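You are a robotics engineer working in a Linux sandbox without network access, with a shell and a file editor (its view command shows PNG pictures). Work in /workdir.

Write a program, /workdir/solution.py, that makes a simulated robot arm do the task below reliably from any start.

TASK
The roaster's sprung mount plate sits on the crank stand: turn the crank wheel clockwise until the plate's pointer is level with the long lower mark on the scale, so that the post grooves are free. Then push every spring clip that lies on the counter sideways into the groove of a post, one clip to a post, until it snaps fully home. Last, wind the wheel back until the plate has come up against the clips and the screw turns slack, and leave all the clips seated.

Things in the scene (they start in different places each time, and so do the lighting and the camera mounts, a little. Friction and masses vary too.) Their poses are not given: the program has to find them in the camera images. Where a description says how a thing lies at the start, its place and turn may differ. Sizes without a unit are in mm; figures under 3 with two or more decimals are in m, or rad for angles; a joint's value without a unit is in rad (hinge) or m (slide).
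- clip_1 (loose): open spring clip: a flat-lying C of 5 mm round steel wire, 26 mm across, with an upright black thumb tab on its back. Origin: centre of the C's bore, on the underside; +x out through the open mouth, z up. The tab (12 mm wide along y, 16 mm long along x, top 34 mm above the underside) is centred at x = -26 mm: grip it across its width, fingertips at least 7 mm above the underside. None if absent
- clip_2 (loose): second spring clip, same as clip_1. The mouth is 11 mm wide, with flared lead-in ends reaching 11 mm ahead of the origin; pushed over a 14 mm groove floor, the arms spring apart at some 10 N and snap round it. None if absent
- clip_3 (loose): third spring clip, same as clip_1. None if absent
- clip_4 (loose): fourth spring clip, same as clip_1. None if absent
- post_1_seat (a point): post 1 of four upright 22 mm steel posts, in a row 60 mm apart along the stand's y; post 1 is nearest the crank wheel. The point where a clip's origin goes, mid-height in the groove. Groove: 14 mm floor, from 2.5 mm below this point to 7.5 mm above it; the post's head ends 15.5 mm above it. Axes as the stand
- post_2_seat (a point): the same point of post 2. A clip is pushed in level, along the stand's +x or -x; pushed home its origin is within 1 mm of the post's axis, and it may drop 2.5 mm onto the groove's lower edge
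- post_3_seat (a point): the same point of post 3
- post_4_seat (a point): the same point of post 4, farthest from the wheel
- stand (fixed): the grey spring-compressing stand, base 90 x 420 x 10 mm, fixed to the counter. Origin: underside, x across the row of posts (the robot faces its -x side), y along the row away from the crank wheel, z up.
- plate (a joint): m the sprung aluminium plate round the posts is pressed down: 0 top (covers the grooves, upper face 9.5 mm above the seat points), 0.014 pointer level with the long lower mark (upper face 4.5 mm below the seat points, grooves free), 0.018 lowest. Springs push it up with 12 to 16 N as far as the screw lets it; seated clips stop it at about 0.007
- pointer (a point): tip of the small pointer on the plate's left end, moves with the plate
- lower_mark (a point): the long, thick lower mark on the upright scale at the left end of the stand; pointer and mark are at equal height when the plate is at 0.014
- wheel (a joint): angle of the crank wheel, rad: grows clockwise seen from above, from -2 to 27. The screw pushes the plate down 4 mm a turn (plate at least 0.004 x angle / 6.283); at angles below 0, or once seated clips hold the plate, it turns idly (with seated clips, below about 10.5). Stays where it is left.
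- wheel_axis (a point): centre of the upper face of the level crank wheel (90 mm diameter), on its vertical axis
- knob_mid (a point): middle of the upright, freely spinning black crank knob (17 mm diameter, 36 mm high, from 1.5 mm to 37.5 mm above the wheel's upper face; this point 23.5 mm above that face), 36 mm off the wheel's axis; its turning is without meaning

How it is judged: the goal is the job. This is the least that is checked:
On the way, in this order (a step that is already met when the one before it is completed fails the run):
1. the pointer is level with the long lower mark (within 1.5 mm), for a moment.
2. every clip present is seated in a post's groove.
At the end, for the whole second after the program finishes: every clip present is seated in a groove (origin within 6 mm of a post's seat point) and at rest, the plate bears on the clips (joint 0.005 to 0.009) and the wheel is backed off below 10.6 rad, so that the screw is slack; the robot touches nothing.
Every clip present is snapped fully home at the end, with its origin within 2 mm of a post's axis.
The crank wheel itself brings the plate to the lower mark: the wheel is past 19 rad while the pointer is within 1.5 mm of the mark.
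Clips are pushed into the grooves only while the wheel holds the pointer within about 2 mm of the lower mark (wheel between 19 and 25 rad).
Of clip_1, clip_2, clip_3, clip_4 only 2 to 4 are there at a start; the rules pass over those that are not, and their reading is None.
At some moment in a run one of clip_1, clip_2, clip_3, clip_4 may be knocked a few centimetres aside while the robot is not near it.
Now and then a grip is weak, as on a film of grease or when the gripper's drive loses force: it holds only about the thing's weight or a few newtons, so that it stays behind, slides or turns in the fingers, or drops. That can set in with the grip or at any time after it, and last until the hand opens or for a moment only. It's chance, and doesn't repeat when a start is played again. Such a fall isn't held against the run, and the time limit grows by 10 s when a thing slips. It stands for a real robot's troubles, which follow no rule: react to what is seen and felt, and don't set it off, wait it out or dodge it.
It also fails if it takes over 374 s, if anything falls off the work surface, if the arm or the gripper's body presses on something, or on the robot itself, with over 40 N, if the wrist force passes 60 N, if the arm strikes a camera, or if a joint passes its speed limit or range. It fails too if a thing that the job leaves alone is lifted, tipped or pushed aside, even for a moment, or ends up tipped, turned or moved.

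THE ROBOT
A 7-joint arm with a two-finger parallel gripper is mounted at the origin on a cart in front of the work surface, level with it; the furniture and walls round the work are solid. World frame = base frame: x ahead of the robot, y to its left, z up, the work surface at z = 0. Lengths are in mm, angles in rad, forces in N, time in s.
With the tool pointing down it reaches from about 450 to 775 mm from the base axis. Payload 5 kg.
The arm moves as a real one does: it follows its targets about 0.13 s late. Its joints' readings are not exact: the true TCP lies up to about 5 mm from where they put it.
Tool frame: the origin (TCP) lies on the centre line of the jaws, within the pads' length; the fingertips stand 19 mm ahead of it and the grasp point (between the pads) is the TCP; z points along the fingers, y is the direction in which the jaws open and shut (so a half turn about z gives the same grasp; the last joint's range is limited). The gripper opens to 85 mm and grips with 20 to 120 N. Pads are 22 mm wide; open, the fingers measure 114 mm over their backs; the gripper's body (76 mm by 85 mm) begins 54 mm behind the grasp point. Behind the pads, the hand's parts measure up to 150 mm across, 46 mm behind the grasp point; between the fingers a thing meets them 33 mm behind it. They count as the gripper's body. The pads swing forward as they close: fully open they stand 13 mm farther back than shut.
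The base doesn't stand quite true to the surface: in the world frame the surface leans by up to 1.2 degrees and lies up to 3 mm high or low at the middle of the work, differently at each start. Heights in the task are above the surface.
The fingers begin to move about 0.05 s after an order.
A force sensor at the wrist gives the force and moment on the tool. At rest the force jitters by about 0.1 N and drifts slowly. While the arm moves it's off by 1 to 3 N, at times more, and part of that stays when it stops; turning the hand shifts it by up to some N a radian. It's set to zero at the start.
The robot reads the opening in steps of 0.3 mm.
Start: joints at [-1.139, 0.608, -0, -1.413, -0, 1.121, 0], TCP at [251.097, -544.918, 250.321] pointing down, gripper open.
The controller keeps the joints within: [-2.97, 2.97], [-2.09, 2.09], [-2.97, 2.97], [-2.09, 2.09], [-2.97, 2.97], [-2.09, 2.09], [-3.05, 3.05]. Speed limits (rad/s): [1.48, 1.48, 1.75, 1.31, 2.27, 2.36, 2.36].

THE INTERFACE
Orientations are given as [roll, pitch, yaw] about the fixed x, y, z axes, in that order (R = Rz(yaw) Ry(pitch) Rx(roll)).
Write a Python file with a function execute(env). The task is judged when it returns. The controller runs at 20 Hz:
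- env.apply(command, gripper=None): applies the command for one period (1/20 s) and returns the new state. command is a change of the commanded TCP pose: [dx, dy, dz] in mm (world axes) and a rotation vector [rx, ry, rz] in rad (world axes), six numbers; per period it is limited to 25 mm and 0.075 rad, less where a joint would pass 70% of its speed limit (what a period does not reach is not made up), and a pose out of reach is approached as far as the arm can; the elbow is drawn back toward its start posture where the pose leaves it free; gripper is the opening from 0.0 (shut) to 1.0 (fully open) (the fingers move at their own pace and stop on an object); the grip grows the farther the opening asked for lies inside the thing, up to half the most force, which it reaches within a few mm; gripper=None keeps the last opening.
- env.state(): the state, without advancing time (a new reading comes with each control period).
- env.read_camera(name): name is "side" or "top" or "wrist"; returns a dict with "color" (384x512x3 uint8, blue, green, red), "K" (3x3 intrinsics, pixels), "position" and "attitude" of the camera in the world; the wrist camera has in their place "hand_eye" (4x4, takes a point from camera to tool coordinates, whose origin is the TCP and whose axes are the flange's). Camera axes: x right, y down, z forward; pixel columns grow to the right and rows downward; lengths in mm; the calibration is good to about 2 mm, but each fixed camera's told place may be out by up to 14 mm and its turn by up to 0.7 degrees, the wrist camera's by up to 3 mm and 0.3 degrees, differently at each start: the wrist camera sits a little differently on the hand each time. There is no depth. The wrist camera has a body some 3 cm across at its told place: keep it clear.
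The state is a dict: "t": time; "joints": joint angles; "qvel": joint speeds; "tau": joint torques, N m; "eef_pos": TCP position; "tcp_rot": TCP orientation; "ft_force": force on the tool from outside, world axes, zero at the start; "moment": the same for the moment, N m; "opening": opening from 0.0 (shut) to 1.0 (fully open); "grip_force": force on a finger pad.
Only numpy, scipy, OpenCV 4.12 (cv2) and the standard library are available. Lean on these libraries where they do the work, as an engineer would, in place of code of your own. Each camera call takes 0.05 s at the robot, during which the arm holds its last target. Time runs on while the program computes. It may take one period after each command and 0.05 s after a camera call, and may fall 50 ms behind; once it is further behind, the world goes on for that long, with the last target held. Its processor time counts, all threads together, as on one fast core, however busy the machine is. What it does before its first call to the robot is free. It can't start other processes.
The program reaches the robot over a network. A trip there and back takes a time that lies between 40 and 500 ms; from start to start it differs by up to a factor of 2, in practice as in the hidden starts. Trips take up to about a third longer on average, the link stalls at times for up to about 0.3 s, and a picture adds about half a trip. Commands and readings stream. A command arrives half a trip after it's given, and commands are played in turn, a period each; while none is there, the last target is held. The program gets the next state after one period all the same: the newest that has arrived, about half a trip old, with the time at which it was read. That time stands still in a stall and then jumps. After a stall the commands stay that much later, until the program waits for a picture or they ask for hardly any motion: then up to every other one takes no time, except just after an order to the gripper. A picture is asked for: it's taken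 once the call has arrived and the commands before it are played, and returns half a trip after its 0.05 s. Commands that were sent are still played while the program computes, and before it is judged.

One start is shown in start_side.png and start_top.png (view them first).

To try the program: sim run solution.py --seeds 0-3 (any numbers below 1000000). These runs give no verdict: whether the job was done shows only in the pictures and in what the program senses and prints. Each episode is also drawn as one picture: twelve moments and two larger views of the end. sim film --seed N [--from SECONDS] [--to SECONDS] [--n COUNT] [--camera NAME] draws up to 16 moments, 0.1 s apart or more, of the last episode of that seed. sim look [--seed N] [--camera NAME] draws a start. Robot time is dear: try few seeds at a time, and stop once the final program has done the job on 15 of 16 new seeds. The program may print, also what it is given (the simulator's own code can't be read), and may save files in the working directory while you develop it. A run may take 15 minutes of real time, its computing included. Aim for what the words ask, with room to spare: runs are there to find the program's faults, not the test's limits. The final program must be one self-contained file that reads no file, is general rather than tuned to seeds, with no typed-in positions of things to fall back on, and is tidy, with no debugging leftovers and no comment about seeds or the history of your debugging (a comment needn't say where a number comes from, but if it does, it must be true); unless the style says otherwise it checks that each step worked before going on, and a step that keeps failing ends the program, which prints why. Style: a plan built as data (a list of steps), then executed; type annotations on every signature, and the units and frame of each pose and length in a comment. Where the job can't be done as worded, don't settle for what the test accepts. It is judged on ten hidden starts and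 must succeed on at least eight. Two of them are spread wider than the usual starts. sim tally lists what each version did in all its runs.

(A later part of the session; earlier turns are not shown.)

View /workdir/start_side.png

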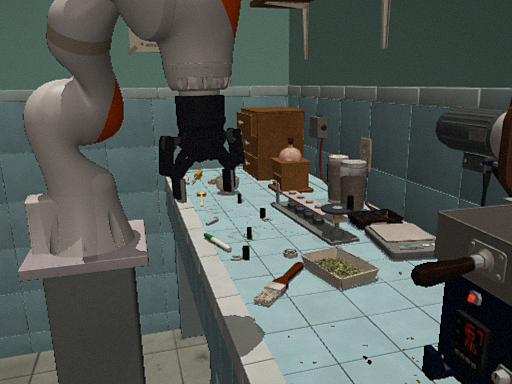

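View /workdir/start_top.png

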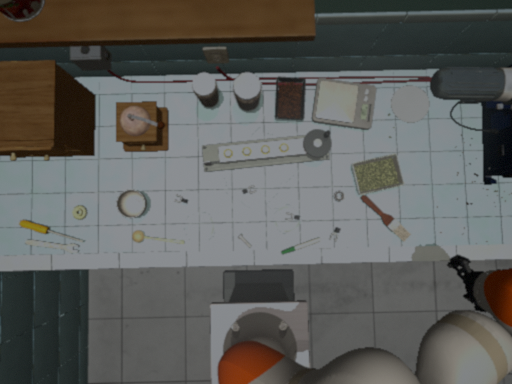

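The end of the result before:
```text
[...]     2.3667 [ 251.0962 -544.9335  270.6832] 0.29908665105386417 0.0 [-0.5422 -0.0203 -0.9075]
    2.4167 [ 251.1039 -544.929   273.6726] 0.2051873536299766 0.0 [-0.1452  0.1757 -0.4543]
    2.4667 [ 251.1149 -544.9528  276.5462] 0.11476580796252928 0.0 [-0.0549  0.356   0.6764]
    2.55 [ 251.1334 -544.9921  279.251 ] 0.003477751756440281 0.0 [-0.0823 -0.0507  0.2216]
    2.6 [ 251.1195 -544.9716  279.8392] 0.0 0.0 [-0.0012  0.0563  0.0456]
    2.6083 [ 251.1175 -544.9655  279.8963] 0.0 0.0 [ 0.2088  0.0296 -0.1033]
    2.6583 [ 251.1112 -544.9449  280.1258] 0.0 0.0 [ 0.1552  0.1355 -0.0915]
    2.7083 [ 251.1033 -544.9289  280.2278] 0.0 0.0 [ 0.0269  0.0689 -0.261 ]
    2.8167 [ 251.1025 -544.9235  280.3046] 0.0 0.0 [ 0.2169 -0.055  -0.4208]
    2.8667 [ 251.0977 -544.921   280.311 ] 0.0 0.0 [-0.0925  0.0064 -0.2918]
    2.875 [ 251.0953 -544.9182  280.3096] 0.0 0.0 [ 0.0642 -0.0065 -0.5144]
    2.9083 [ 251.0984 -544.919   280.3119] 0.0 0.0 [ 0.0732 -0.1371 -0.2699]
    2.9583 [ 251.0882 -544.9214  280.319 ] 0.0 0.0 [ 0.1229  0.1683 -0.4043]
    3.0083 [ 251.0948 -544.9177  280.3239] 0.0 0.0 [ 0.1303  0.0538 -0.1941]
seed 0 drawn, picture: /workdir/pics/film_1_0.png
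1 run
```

```bash
cd /workdir; cat > dev/base.py <<'E'
import numpy as np, pickle, cv2
from scipy.spatial.transform import Rotation as Rot
def down(yaw,tilt=0.0):
    return Rot.from_euler('z',yaw)*Rot.from_euler('y',-tilt)*Rot.from_euler('x',np.pi)
class Arm:
    def __init__(s,env):
        s.env=env; s.s=env.state(); s.p=np.array(s.s['eef_pos']); s.yaw=s.s['tcp_rot'][2]; s.tilt=0.; s.log=[]; s.shots=[]
    def step(s,p,yaw,tilt,g=None):
        d=(down(yaw,tilt)*down(s.yaw,s.tilt).inv()).as_rotvec()
        s.s=s.env.apply(np.r_[p-s.p,d],gripper=g); s.p=np.array(p,float); s.yaw=yaw; s.tilt=tilt
        s.log.append(dict(s.s,cmd=s.p.copy()))
    def hold(s,n,g=None):
        for i in range(n): s.step(s.p,s.yaw,s.tilt,g)
    def move(s,p,yaw=None,tilt=0.,v=200,g=None):
        p=np.array(p,float); yaw=s.yaw if yaw is None else yaw
        p0,y0,t0=s.p.copy(),s.yaw,s.tilt
        T=max(np.linalg.norm(p-p0)/v,abs(yaw-y0)/.7,abs(tilt-t0)/.4,.3); n=int(T*20)+1
        for i in range(1,n+1):
            a=.5-.5*np.cos(np.pi*i/n); s.step(p0+a*(p-p0),y0+a*(yaw-y0),t0+a*(tilt-t0),g)
    def shot(s,name='wrist'):
        s.hold(8); c=s.env.read_camera(name); s.s=s.env.state(); c['state']=s.s; s.shots.append(c)
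        print(len(s.shots)-1,name,round(s.s['t'],2),np.round(s.s['eef_pos'],1),np.round(s.s['eef_pos']-s.p,2),np.round(s.s['joints'],2),np.round(s.s['ft_force'],1))
    def save(s,f):
        pickle.dump((s.shots,s.log),open(f,'wb'))
E
cat dev/base.py > dev/e1.py; cat >> dev/e1.py <<'E'
def execute(env):
    a=Arm(env); a.shot('top'); a.shot('side')
    yaw=-0.545
    ex=np.array([np.cos(yaw),np.sin(yaw),0]); ey=np.array([-ex[1],ex[0],0]); ez=np.array([0,0,1.])
    p4=np.array([583,53,0.])
    a.move([520,-250,260],yaw)
    a.move(p4-130*ey+260*ez,yaw); a.shot()
    a.move(p4-290*ey+190*ez+20*ex); a.shot()
    a.move(p4-170*ey+170*ez); a.shot()
    a.move(p4-30*ey+150*ez); a.shot()
    a.move(p4-30*ey+150*ez-50*ex); a.shot()
    a.move(p4+50*ey+150*ez-30*ex,tilt=.7); a.shot()
    a.move(p4+50*ey+150*ez-30*ex,yaw+1.3); a.shot()
    a.move(p4+50*ey+130*ez-30*ex,yaw+2.9); a.shot()
    a.move(p4+50*ey+120*ez-30*ex,yaw+2.9,tilt=-.5); a.shot()
    a.move([445,60,150],0); a.shot()
    a.move([445,60,70],0); a.shot()
    a.hold(15,0.35); a.shot()
    a.hold(15,0.14); a.shot()
    a.hold(15,0.); a.shot()
    a.save('/workdir/data/e1.pkl')
E
sim run dev/e1.py --seeds 0
cat > dev/mont.py <<'E'
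import sys,pickle,cv2,numpy as np
def mont(ims,cols=3,f=1):
    ims=[cv2.resize(i,None,fx=f,fy=f,interpolation=cv2.INTER_CUBIC) for i in ims]
    while len(ims)%cols: ims.append(np.zeros_like(ims[0]))
    cv2.imwrite('/workdir/m.png',np.vstack([np.hstack(ims[i:i+cols]) for i in range(0,len(ims),cols)]))
if __name__=='__main__':
    sh=pickle.load(open(sys.argv[1],'rb'))[0]
    mont([sh[int(i)]['color'] for i in sys.argv[4:]],int(sys.argv[2]),float(sys.argv[3]))
E
python3 dev/mont.py data/e1.pkl 3 1.2 2 3 4 5 6 7 8 9 10 11 12 13 14 15
```

View /workdir/m.png

```text
seed 0: ran (36.68 s)
  peaks (forces smoothed over 0.04 s; joint_speed as a share of its limit): {'wrist_N': 4.17, 'joint_speed': 0.7}
  printed:
    0 top 0.79 [ 251.1 -544.9  250.3] [-0.01  0.   -0.01] [-1.14  0.61 -0.   -1.41  0.    1.12 -0.  ] [ 0.1  0.  -0. ]
    1 side 1.88 [ 251.1 -544.9  250.3] [-0.01  0.   -0.01] [-1.14  0.61 -0.   -1.41  0.    1.12 -0.  ] [ 0.2 -0.   0. ]
    2 wrist 5.99 [515.6 -58.1 260. ] [0.   0.02 0.  ] [-0.22  0.43  0.14 -1.67 -0.07  1.04  0.49] [-0.8  0.  -0.4]
    3 wrist 7.91 [ 449.8 -205.4  190. ] [-0.  0. -0.] [-0.47  0.48  0.05 -1.81 -0.03  0.85  0.14] [-0.4  0.4 -0.3]
    4 wrist 9.59 [494.9 -92.4 170. ] [-0.01  0.01 -0.01] [-0.23  0.53  0.05 -1.8  -0.04  0.82  0.39] [-0.8 -0.   0.1]
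    5 wrist 11.34 [567.4  27.4 150. ] [-0.01  0.01 -0.01] [ 0.02  0.67  0.04 -1.6  -0.04  0.87  0.62] [-1.   0.1 -0.6]
    6 wrist 12.7 [524.7  53.3 150. ] [-0.01  0.01 -0.  ] [ 0.07  0.6   0.04 -1.73 -0.03  0.81  0.67] [-0.9  0.4 -0. ]
    7 wrist 15.38 [583.3 111.3 150. ] [-0.01  0.   -0.01] [ 0.99  0.78 -0.72 -1.91 -0.5   0.26  1.54] [-1.  -0.3 -0.7]
    8 wrist 18.38 [582.3 110.8 146.5] [-1.01 -0.48 -3.47] [-0.01  0.68  0.3  -1.65 -0.35  0.72 -0.09] [-1.4 -0.8 -0.1]
    9 wrist 21.8 [582.3 110.8 126.5] [-1.   -0.48 -3.46] [-0.19  0.8   0.46 -1.55 -0.24  0.84 -1.85] [-0.3 -1.8 -0. ]
    10 wrist 24.06 [582.3 110.8 116.5] [-1.01 -0.5  -3.47] [ 0.44  0.68 -0.15 -1.79 -0.52  0.44 -1.39] [-0.5 -2.5 -0.2]
    11 wrist 28.42 [444.   59.4 146.5] [-0.99 -0.56 -3.46] [ 0.59  0.48 -0.46 -2.04  0.14  0.59  0.27] [-1.4 -0.  -0.2]
    12 wrist 30.02 [444.   59.5  66.5] [-1.01 -0.5  -3.47] [ 0.5   0.65 -0.35 -2.05  0.21  0.4   0.24] [-1.3  0.1 -0.5]
    13 wrist 31.75 [444.   59.5  66.5] [-1.   -0.51 -3.47] [ 0.5   0.65 -0.35 -2.05  0.21  0.4   0.24] [-1.3  0.1 -0.5]
    14 wrist 33.52 [444.   59.5  66.5] [-1.01 -0.5  -3.47] [ 0.5   0.65 -0.35 -2.05  0.21  0.4   0.24] [-1.2  0.1 -0.3]
    15 wrist 35.18 [444.   59.5  66.5] [-1.   -0.5  -3.47] [ 0.5   0.65 -0.35 -2.05  0.21  0.4   0.24] [-1.3  0.1 -0.2]
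seed 0 drawn, picture: /workdir/pics/film_2_0.png
1 run
```

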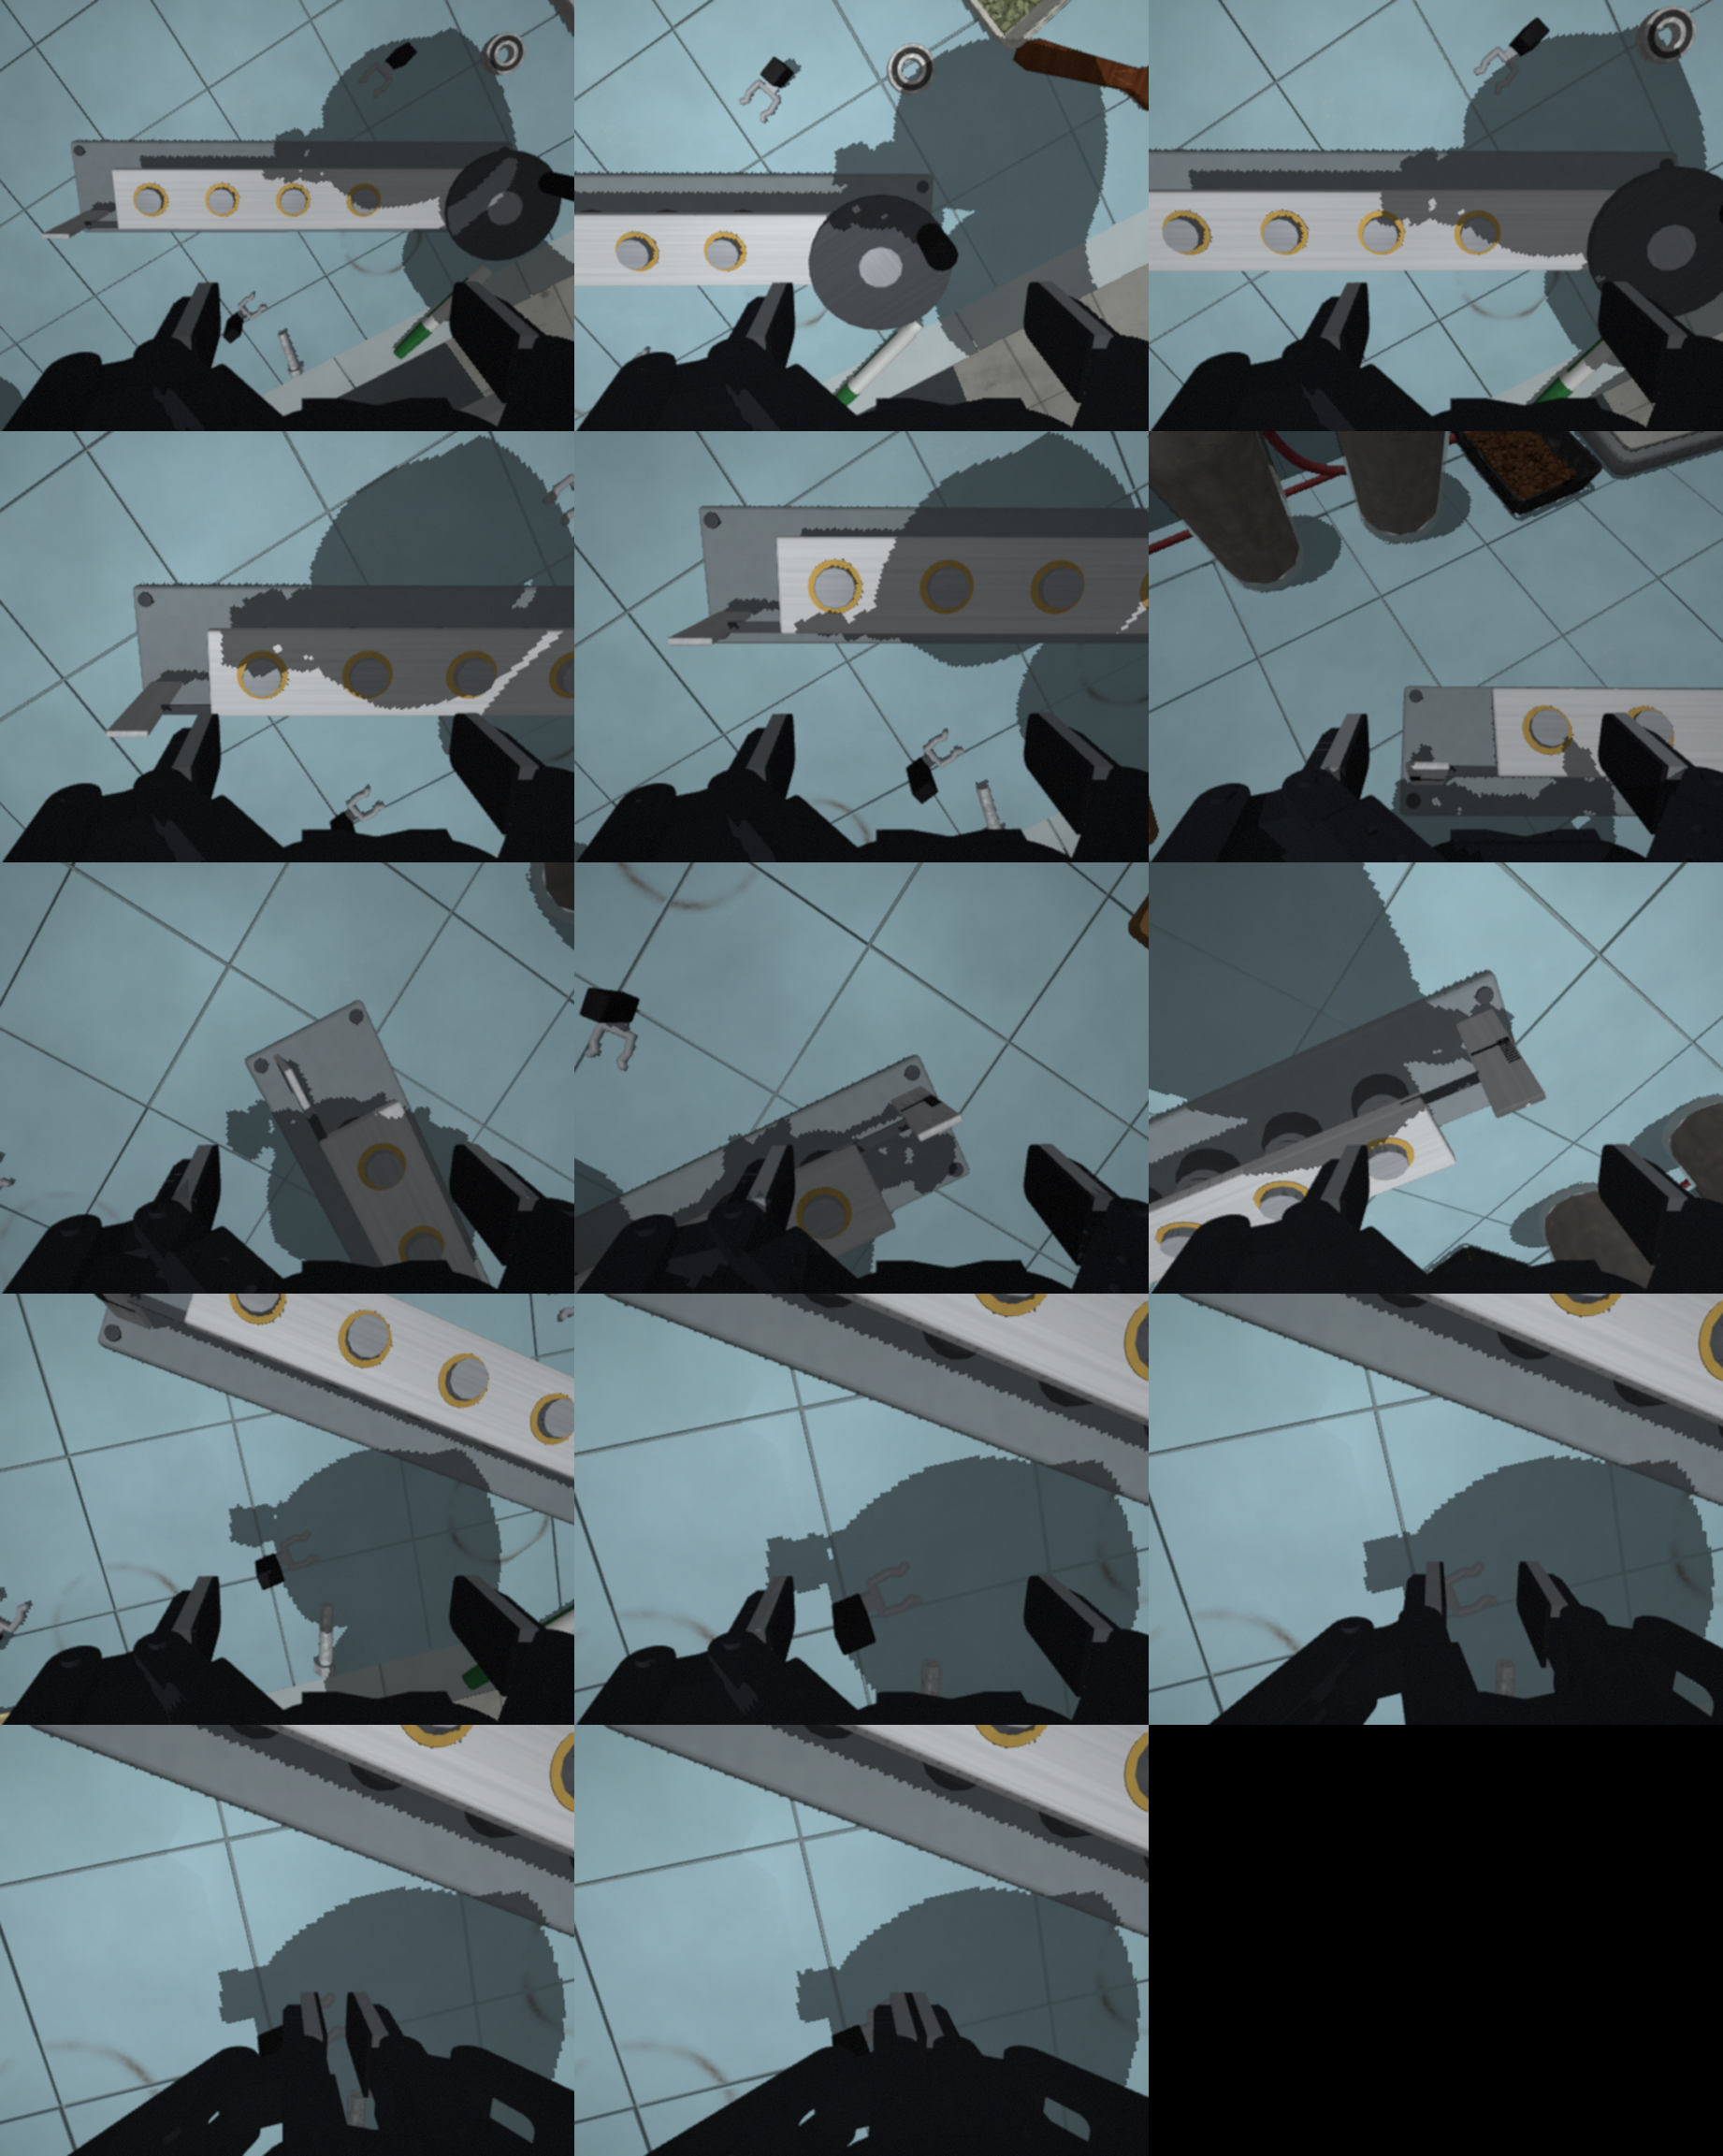

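```bash
cd /workdir; python3 -c "
import sys;sys.path.insert(0,'dev')
from mont import *
sh=pickle.load(open('data/e1.pkl','rb'))[0]
g=lambda i:np.clip(i*1.8,0,255).astype('uint8')
mont([g(sh[10]['color'][110:270,200:400]),g(sh[9]['color'][150:310,180:380]),g(sh[6]['color'][60:220,60:260]),g(sh[12]['color'][200:360,170:370]),g(sh[3]['color'][150:310,180:380]),g(sh[15]['color'][200:360,200:400])],2,4)"
```

View /workdir/m.png

View /workdir/pics/film_2_0.png

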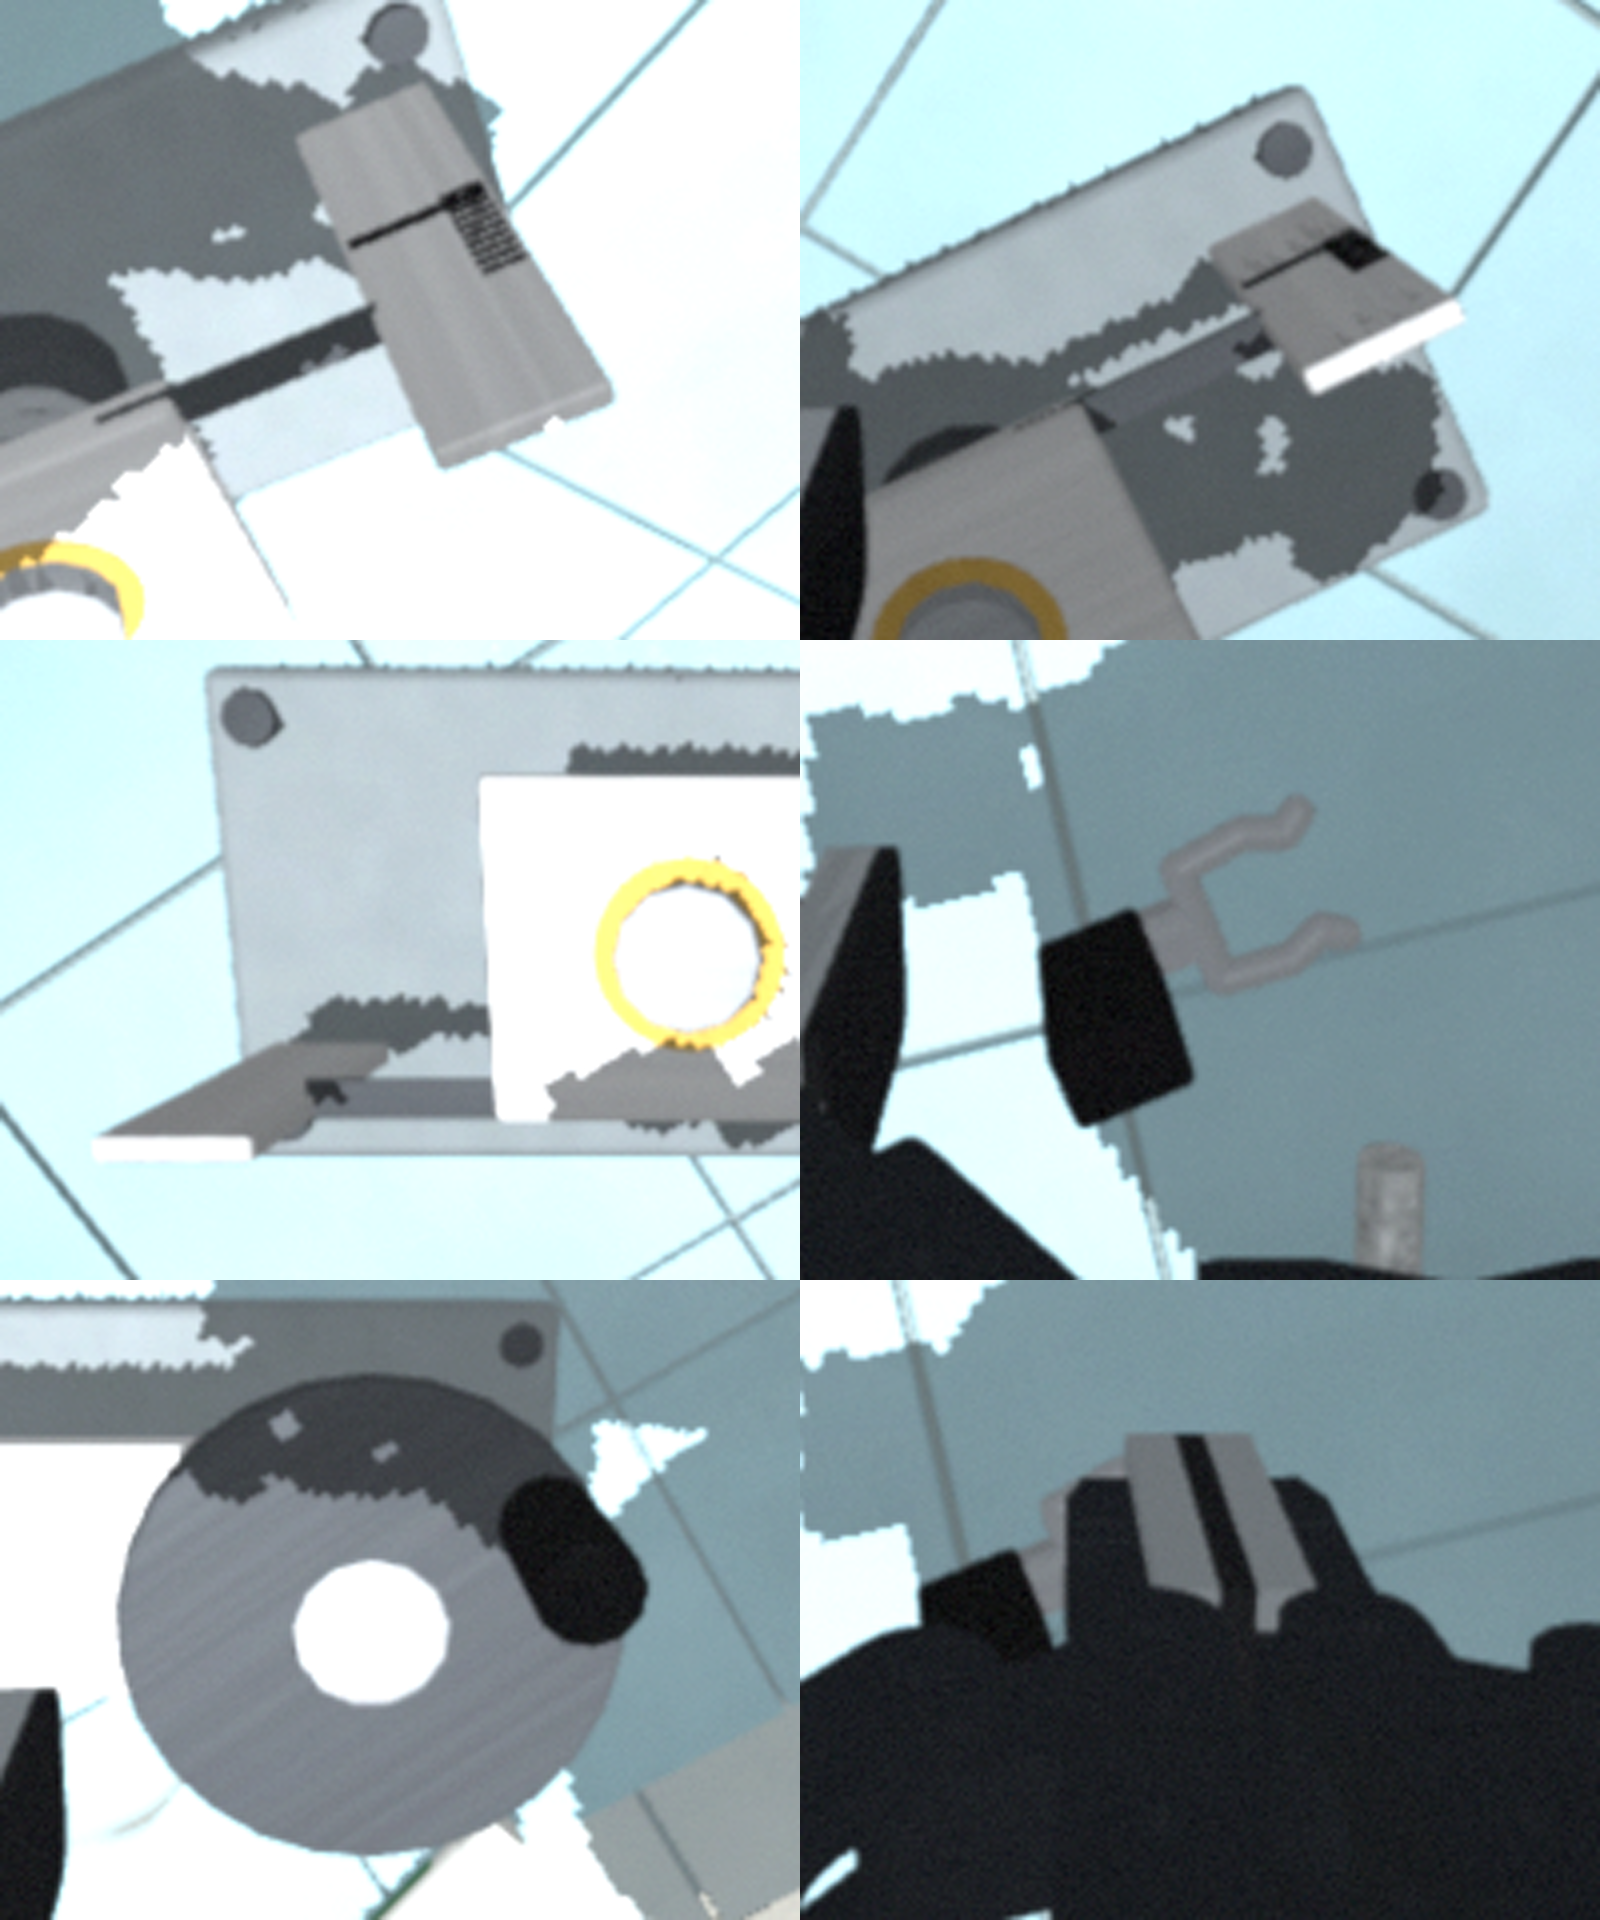

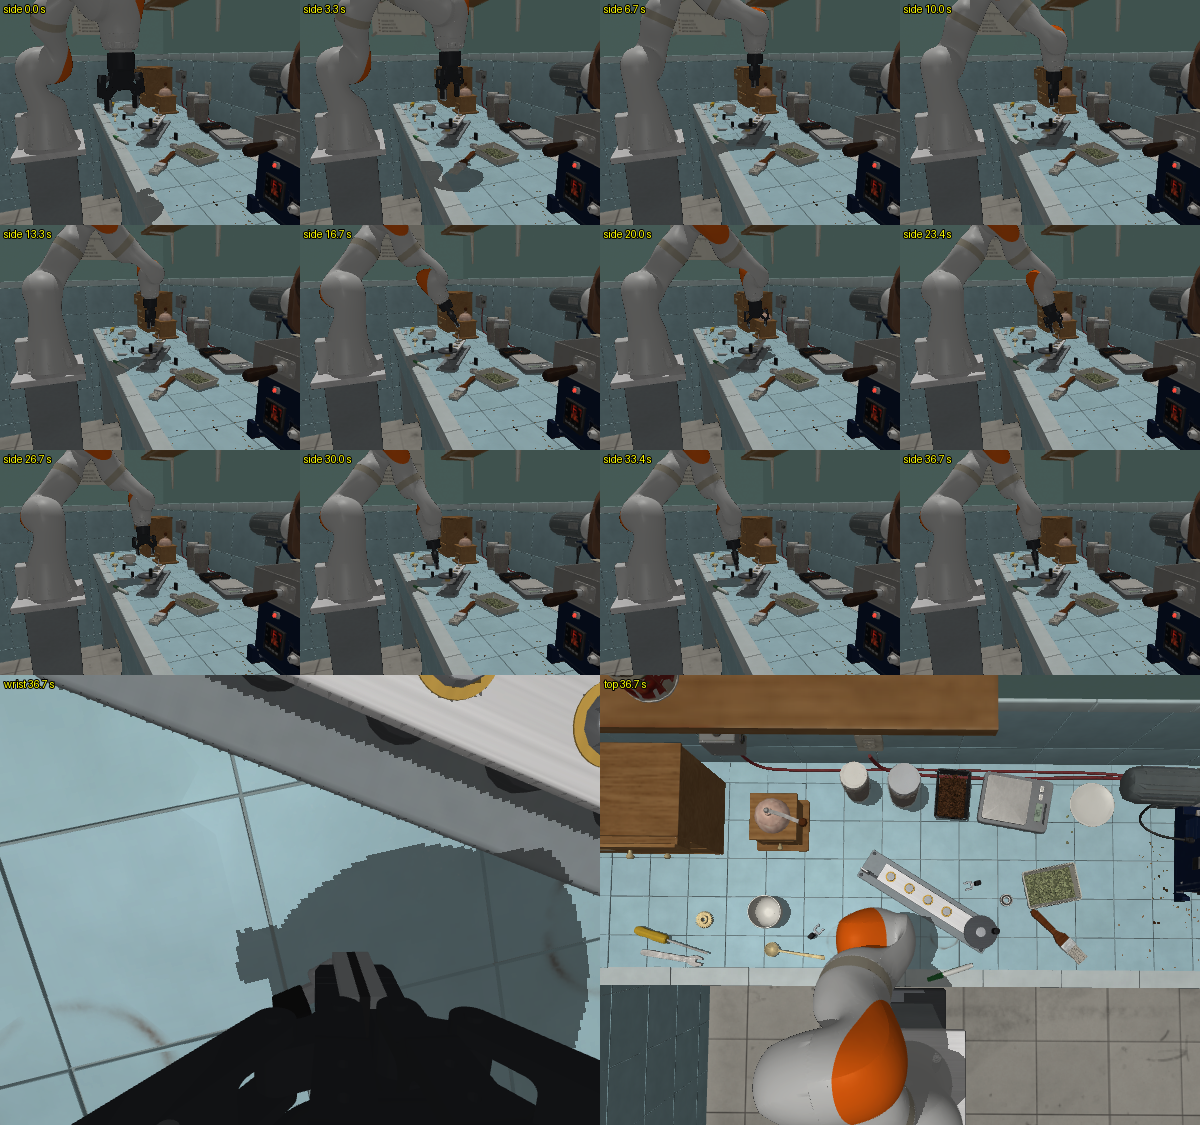

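```bash
cd /workdir; cat > dev/geo.py <<'E'
import sys;sys.path.insert(0,'/workdir/dev')
from mont import *
from scipy.spatial.transform import Rotation as Rot
from scipy.optimize import least_squares
np.set_printoptions(precision=2,suppress=True,linewidth=150)
def cam(c):
    T=np.eye(4)
    if 'hand_eye' in c:
        T[:3,:3]=Rot.from_euler('xyz',c['state']['tcp_rot']).as_matrix();T[:3,3]=c['state']['eef_pos'];return T@c['hand_eye']
    T[:3,:3]=Rot.from_euler('xyz',c['attitude']).as_matrix();T[:3,3]=c['position'];return T
def proj(c,P):
    T=cam(c);q=(np.asarray(P,float)-T[:3,3])@T[:3,:3]@c['K'].T;return q[...,:2]/q[...,2:]
def tri(obs):
    r=least_squares(lambda P:np.concatenate([proj(c,P)-uv for c,uv in obs]),[500,0,30]);return r.x,r.fun
E
cat > dev/g1.py <<'E'
from geo import *
sh=pickle.load(open('data/e1.pkl','rb'))[0]
ims=[]
for i in (0,2,3,4,5,6,9,12):
    f=cv2.GaussianBlur(sh[i]['color'].astype('f4'),(0,0),.6);b,g,r=cv2.split(f)
    y=(r-b)/(r+b+10)
    ims.append(np.clip(128+y*500,0,255).astype('uint8'))
    cs,h=cv2.findContours((y>.2).astype('uint8'),cv2.RETR_CCOMP,cv2.CHAIN_APPROX_NONE)
    for c,k in zip(cs,h[0]):
        if len(c)>50 and i: print(i,k[3]>=0,np.hstack(cv2.fitEllipse(c)))
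mont(ims,3,1.2)
print(sh[12]['color'][250,330],sh[12]['color'][100,100],sh[12]['color'][280,240],sh[12]['color'][253,262])
E
python3 dev/g1.py
```

View /workdir/m.png

```text
2 False [323.52 177.8   27.12  29.    55.78]
2 True [324.41 178.64  24.63  25.02  52.55]
2 False [197.53 177.69  27.89  29.37 112.03]
2 True [196.87 178.79  24.38  24.89  59.33]
2 False [133.39 177.98  26.6   28.36 114.81]
2 False [260.7  177.77  28.24  28.76  78.69]
2 True [260.91 178.83  24.23  24.54  30.94]
3 False [133.49 224.    31.83  34.7  106.16]
3 False [ 54.89 223.99  31.12  36.38 111.91]
3 False [458.83  62.46  29.32 166.62 106.67]
4 False [292.43 206.68  37.16  39.6   74.57]
4 True [293.16 208.25  32.94  33.25 165.16]
4 False [206.73 206.79  37.8   40.13 106.61]
4 True [206.18 208.59  32.72  33.58  55.22]
4 False [119.68 207.27  35.87  39.22 113.  ]
4 False [ 32.47 207.36  35.02  40.93 116.3 ]
5 False [510.17 217.19  35.05  40.38  48.86]
5 False [420.29 216.91  37.87  42.77  64.24]
5 False [327.26 217.14  39.02  41.19  70.77]
5 False [233.28 216.72  41.09  43.55  95.84]
5 True [233.17 218.58  35.81  36.72  17.19]
6 False [508.17 143.     7.04  32.72   0.62]
6 False [430.85 138.67  41.42  46.89  53.4 ]
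6 False [331.35 138.16  44.78  47.75  43.  ]
6 True [332.74 139.14  38.49  39.72  62.73]
6 False [231.85 138.02  46.37  46.95 153.69]
6 True [231.53 138.96  38.1   38.39   6.86]
9 False [221.89 313.    43.27  45.47  68.45]
9 False [504.56  55.52  16.67  44.82   3.78]
12 False [506.85  41.95  30.02  60.16   1.88]
12 False [388.57   5.86  24.79  54.3   88.79]
[85 81 66] [171 164 134] [10  7  7] [75 71 64]
```

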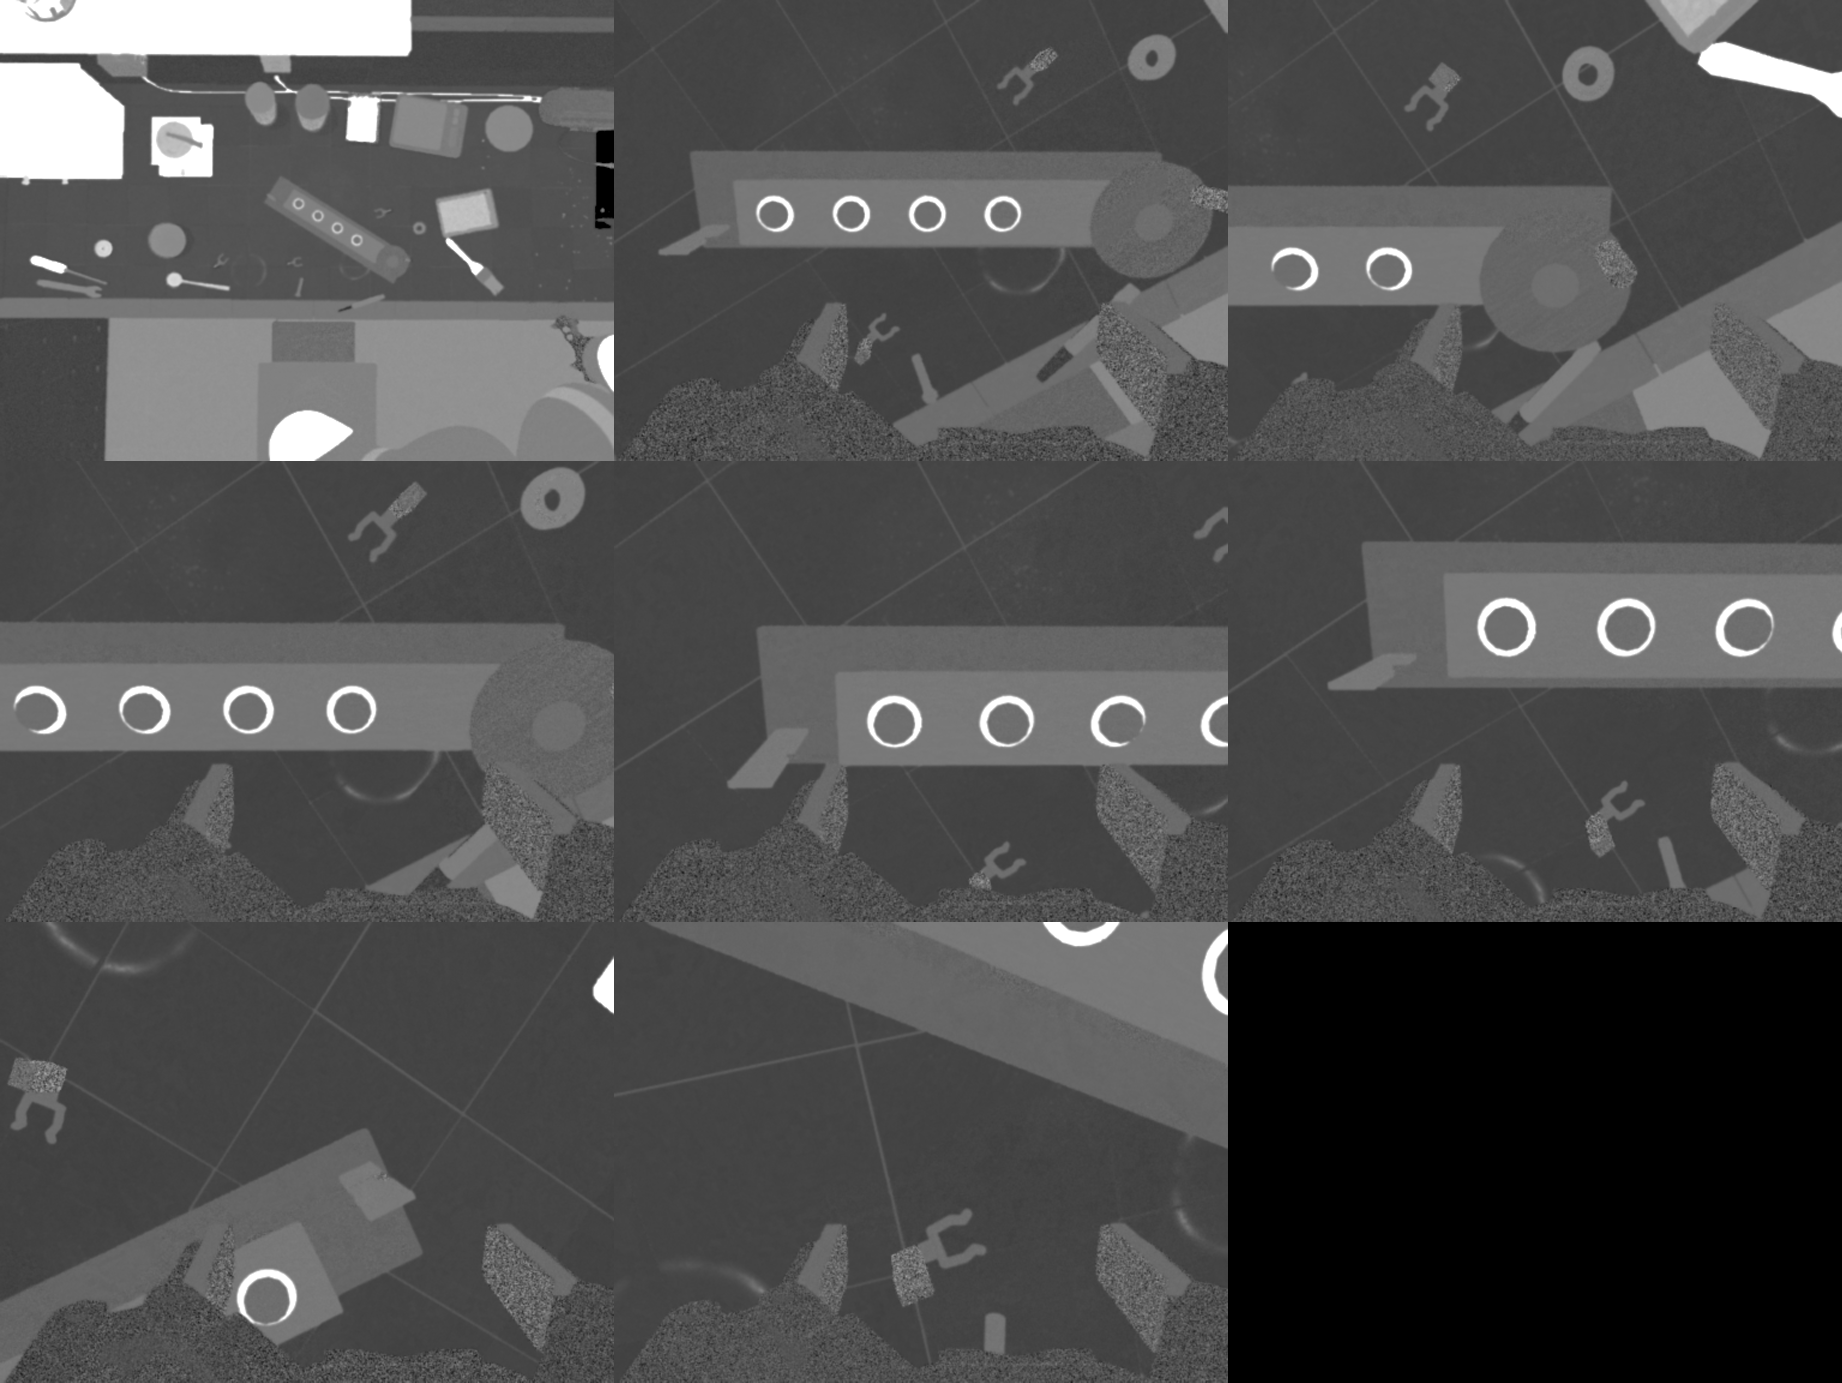

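```bash
cd /workdir; cat > dev/g2.py <<'E'
from geo import *
sh=pickle.load(open('data/e1.pkl','rb'))[0]
P4,f=tri([(sh[2],(133.0,178)),(sh[4],(32.,207.4)),(sh[5],(233.3,216.7)),(sh[6],(231.85,138.0))]);print(P4,f)
P2,f=tri([(sh[2],(260.7,177.8)),(sh[4],(206.7,206.8)),(sh[3],(55,224))]);print(P2,f)
P1,f=tri([(sh[2],(323.5,177.8)),(sh[4],(292.4,206.7)),(sh[3],(133.5,224))]);print(P1,f)
W,f=tri([(sh[2],(449.6,184.5)),(sh[4],(466,219.5)),(sh[3],(272.7,237.7))]);print(W,f)
ey=(P4-P1);ey[2]=0;ey/=np.linalg.norm(ey);ex=np.cross(ey,[0,0,1]);R=np.array([ex,ey,[0,0,1]]).T
print(np.arctan2(ex[1],ex[0]),(W-P1)@R,(P4-P1)@R)
def rect(c,O,a,b,ra,rb,s=6):
    u,v=np.meshgrid(np.arange(*ra,1/s),np.arange(*rb,1/s))
    m=proj(c,O+u[...,None]*a+v[...,None]*b).astype('f4')
    im=cv2.remap(c['color'],m,None,cv2.INTER_CUBIC); im=np.clip(im*1.5,0,255).astype('uint8')
    for k in range(0,im.shape[0],10*s): im[k,::3]=(0,0,255)
    for k in range(0,im.shape[1],10*s): im[::3,k]=(0,0,255)
    return im
for n,o in dict(bolt=[(6,(60+252/4,60+(716-640)/4)),(9,(180+(1284-800)/4,150+150/4))],scaletop=[(6,(60+95/4,60+(1158-640)/4)),(10,(200+612/4,110+400/4)),(9,(180+(1465-800)/4,150+318/4))],markend=[(10,(200+350/4,110+245/4)),(9,(180+(1243-800)/4,150+287/4))],bar=[(10,(200+97/4,110+420/4)),(9,(180+(1015-800)/4,150+430/4))]).items():
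    X,f=tri([(sh[i],uv) for i,uv in o]);print(n,(X-P1)@R,f)
ez=np.array([0,0,1.])
a=rect(sh[6],P4,-ey,-ex,(-60,40),(-50,50))
b=rect(sh[3],W,-ey,-ex,(-50,50),(-50,50))
c=rect(sh[10],P4-27*ex,-ey,-ez,(-80,20),(-50,50))
C,f=tri([(sh[12],(170+1300/4-200,200+(800-640)/4+2.5)),(sh[11],(272,214))]);print(C,f)
d=rect(sh[12],np.array([450,60,2.5]),np.array([0,-1,0]),np.array([-1,0,0]),(-50,50),(-60,40))
mont([a,b,c,d],2,1.4)
E
python3 dev/g2.py
```

View /workdir/m.png

```text
[577.82  55.13  67.58] [ 0.46 -0.2  -0.06 -0.1  -0.22  0.4  -0.03 -0.16]
[514.97 -47.38  65.  ] [ 0.17  0.05 -0.13  0.22  0.01 -0.28]
[483.6  -98.54  63.91] [ 0.2   0.12 -0.12  0.27 -0.03 -0.4 ]
[ 428.56 -189.28   90.2 ] [ 0.48  0.26 -0.22  0.45 -0.13 -0.71]
-0.5500458235585617 [   0.51 -106.13   26.29] [  0.   180.25   3.67]
bolt [  38.08  325.21 -290.9 ] [16.67  6.53 19.83  0.91]
scaletop [-22.73 262.02  31.05] [-6.96 -4.01 -3.14  2.48 -4.49 -4.46]
markend [-20.31 244.34 -18.4 ] [-0.74  0.18  0.82 -0.26]
bar [-19.96 203.3   -4.84] [-0.46  0.1   0.5  -0.1 ]
[437.48  49.38  12.32] [-0.86  0.6   1.21 -0.85]
```

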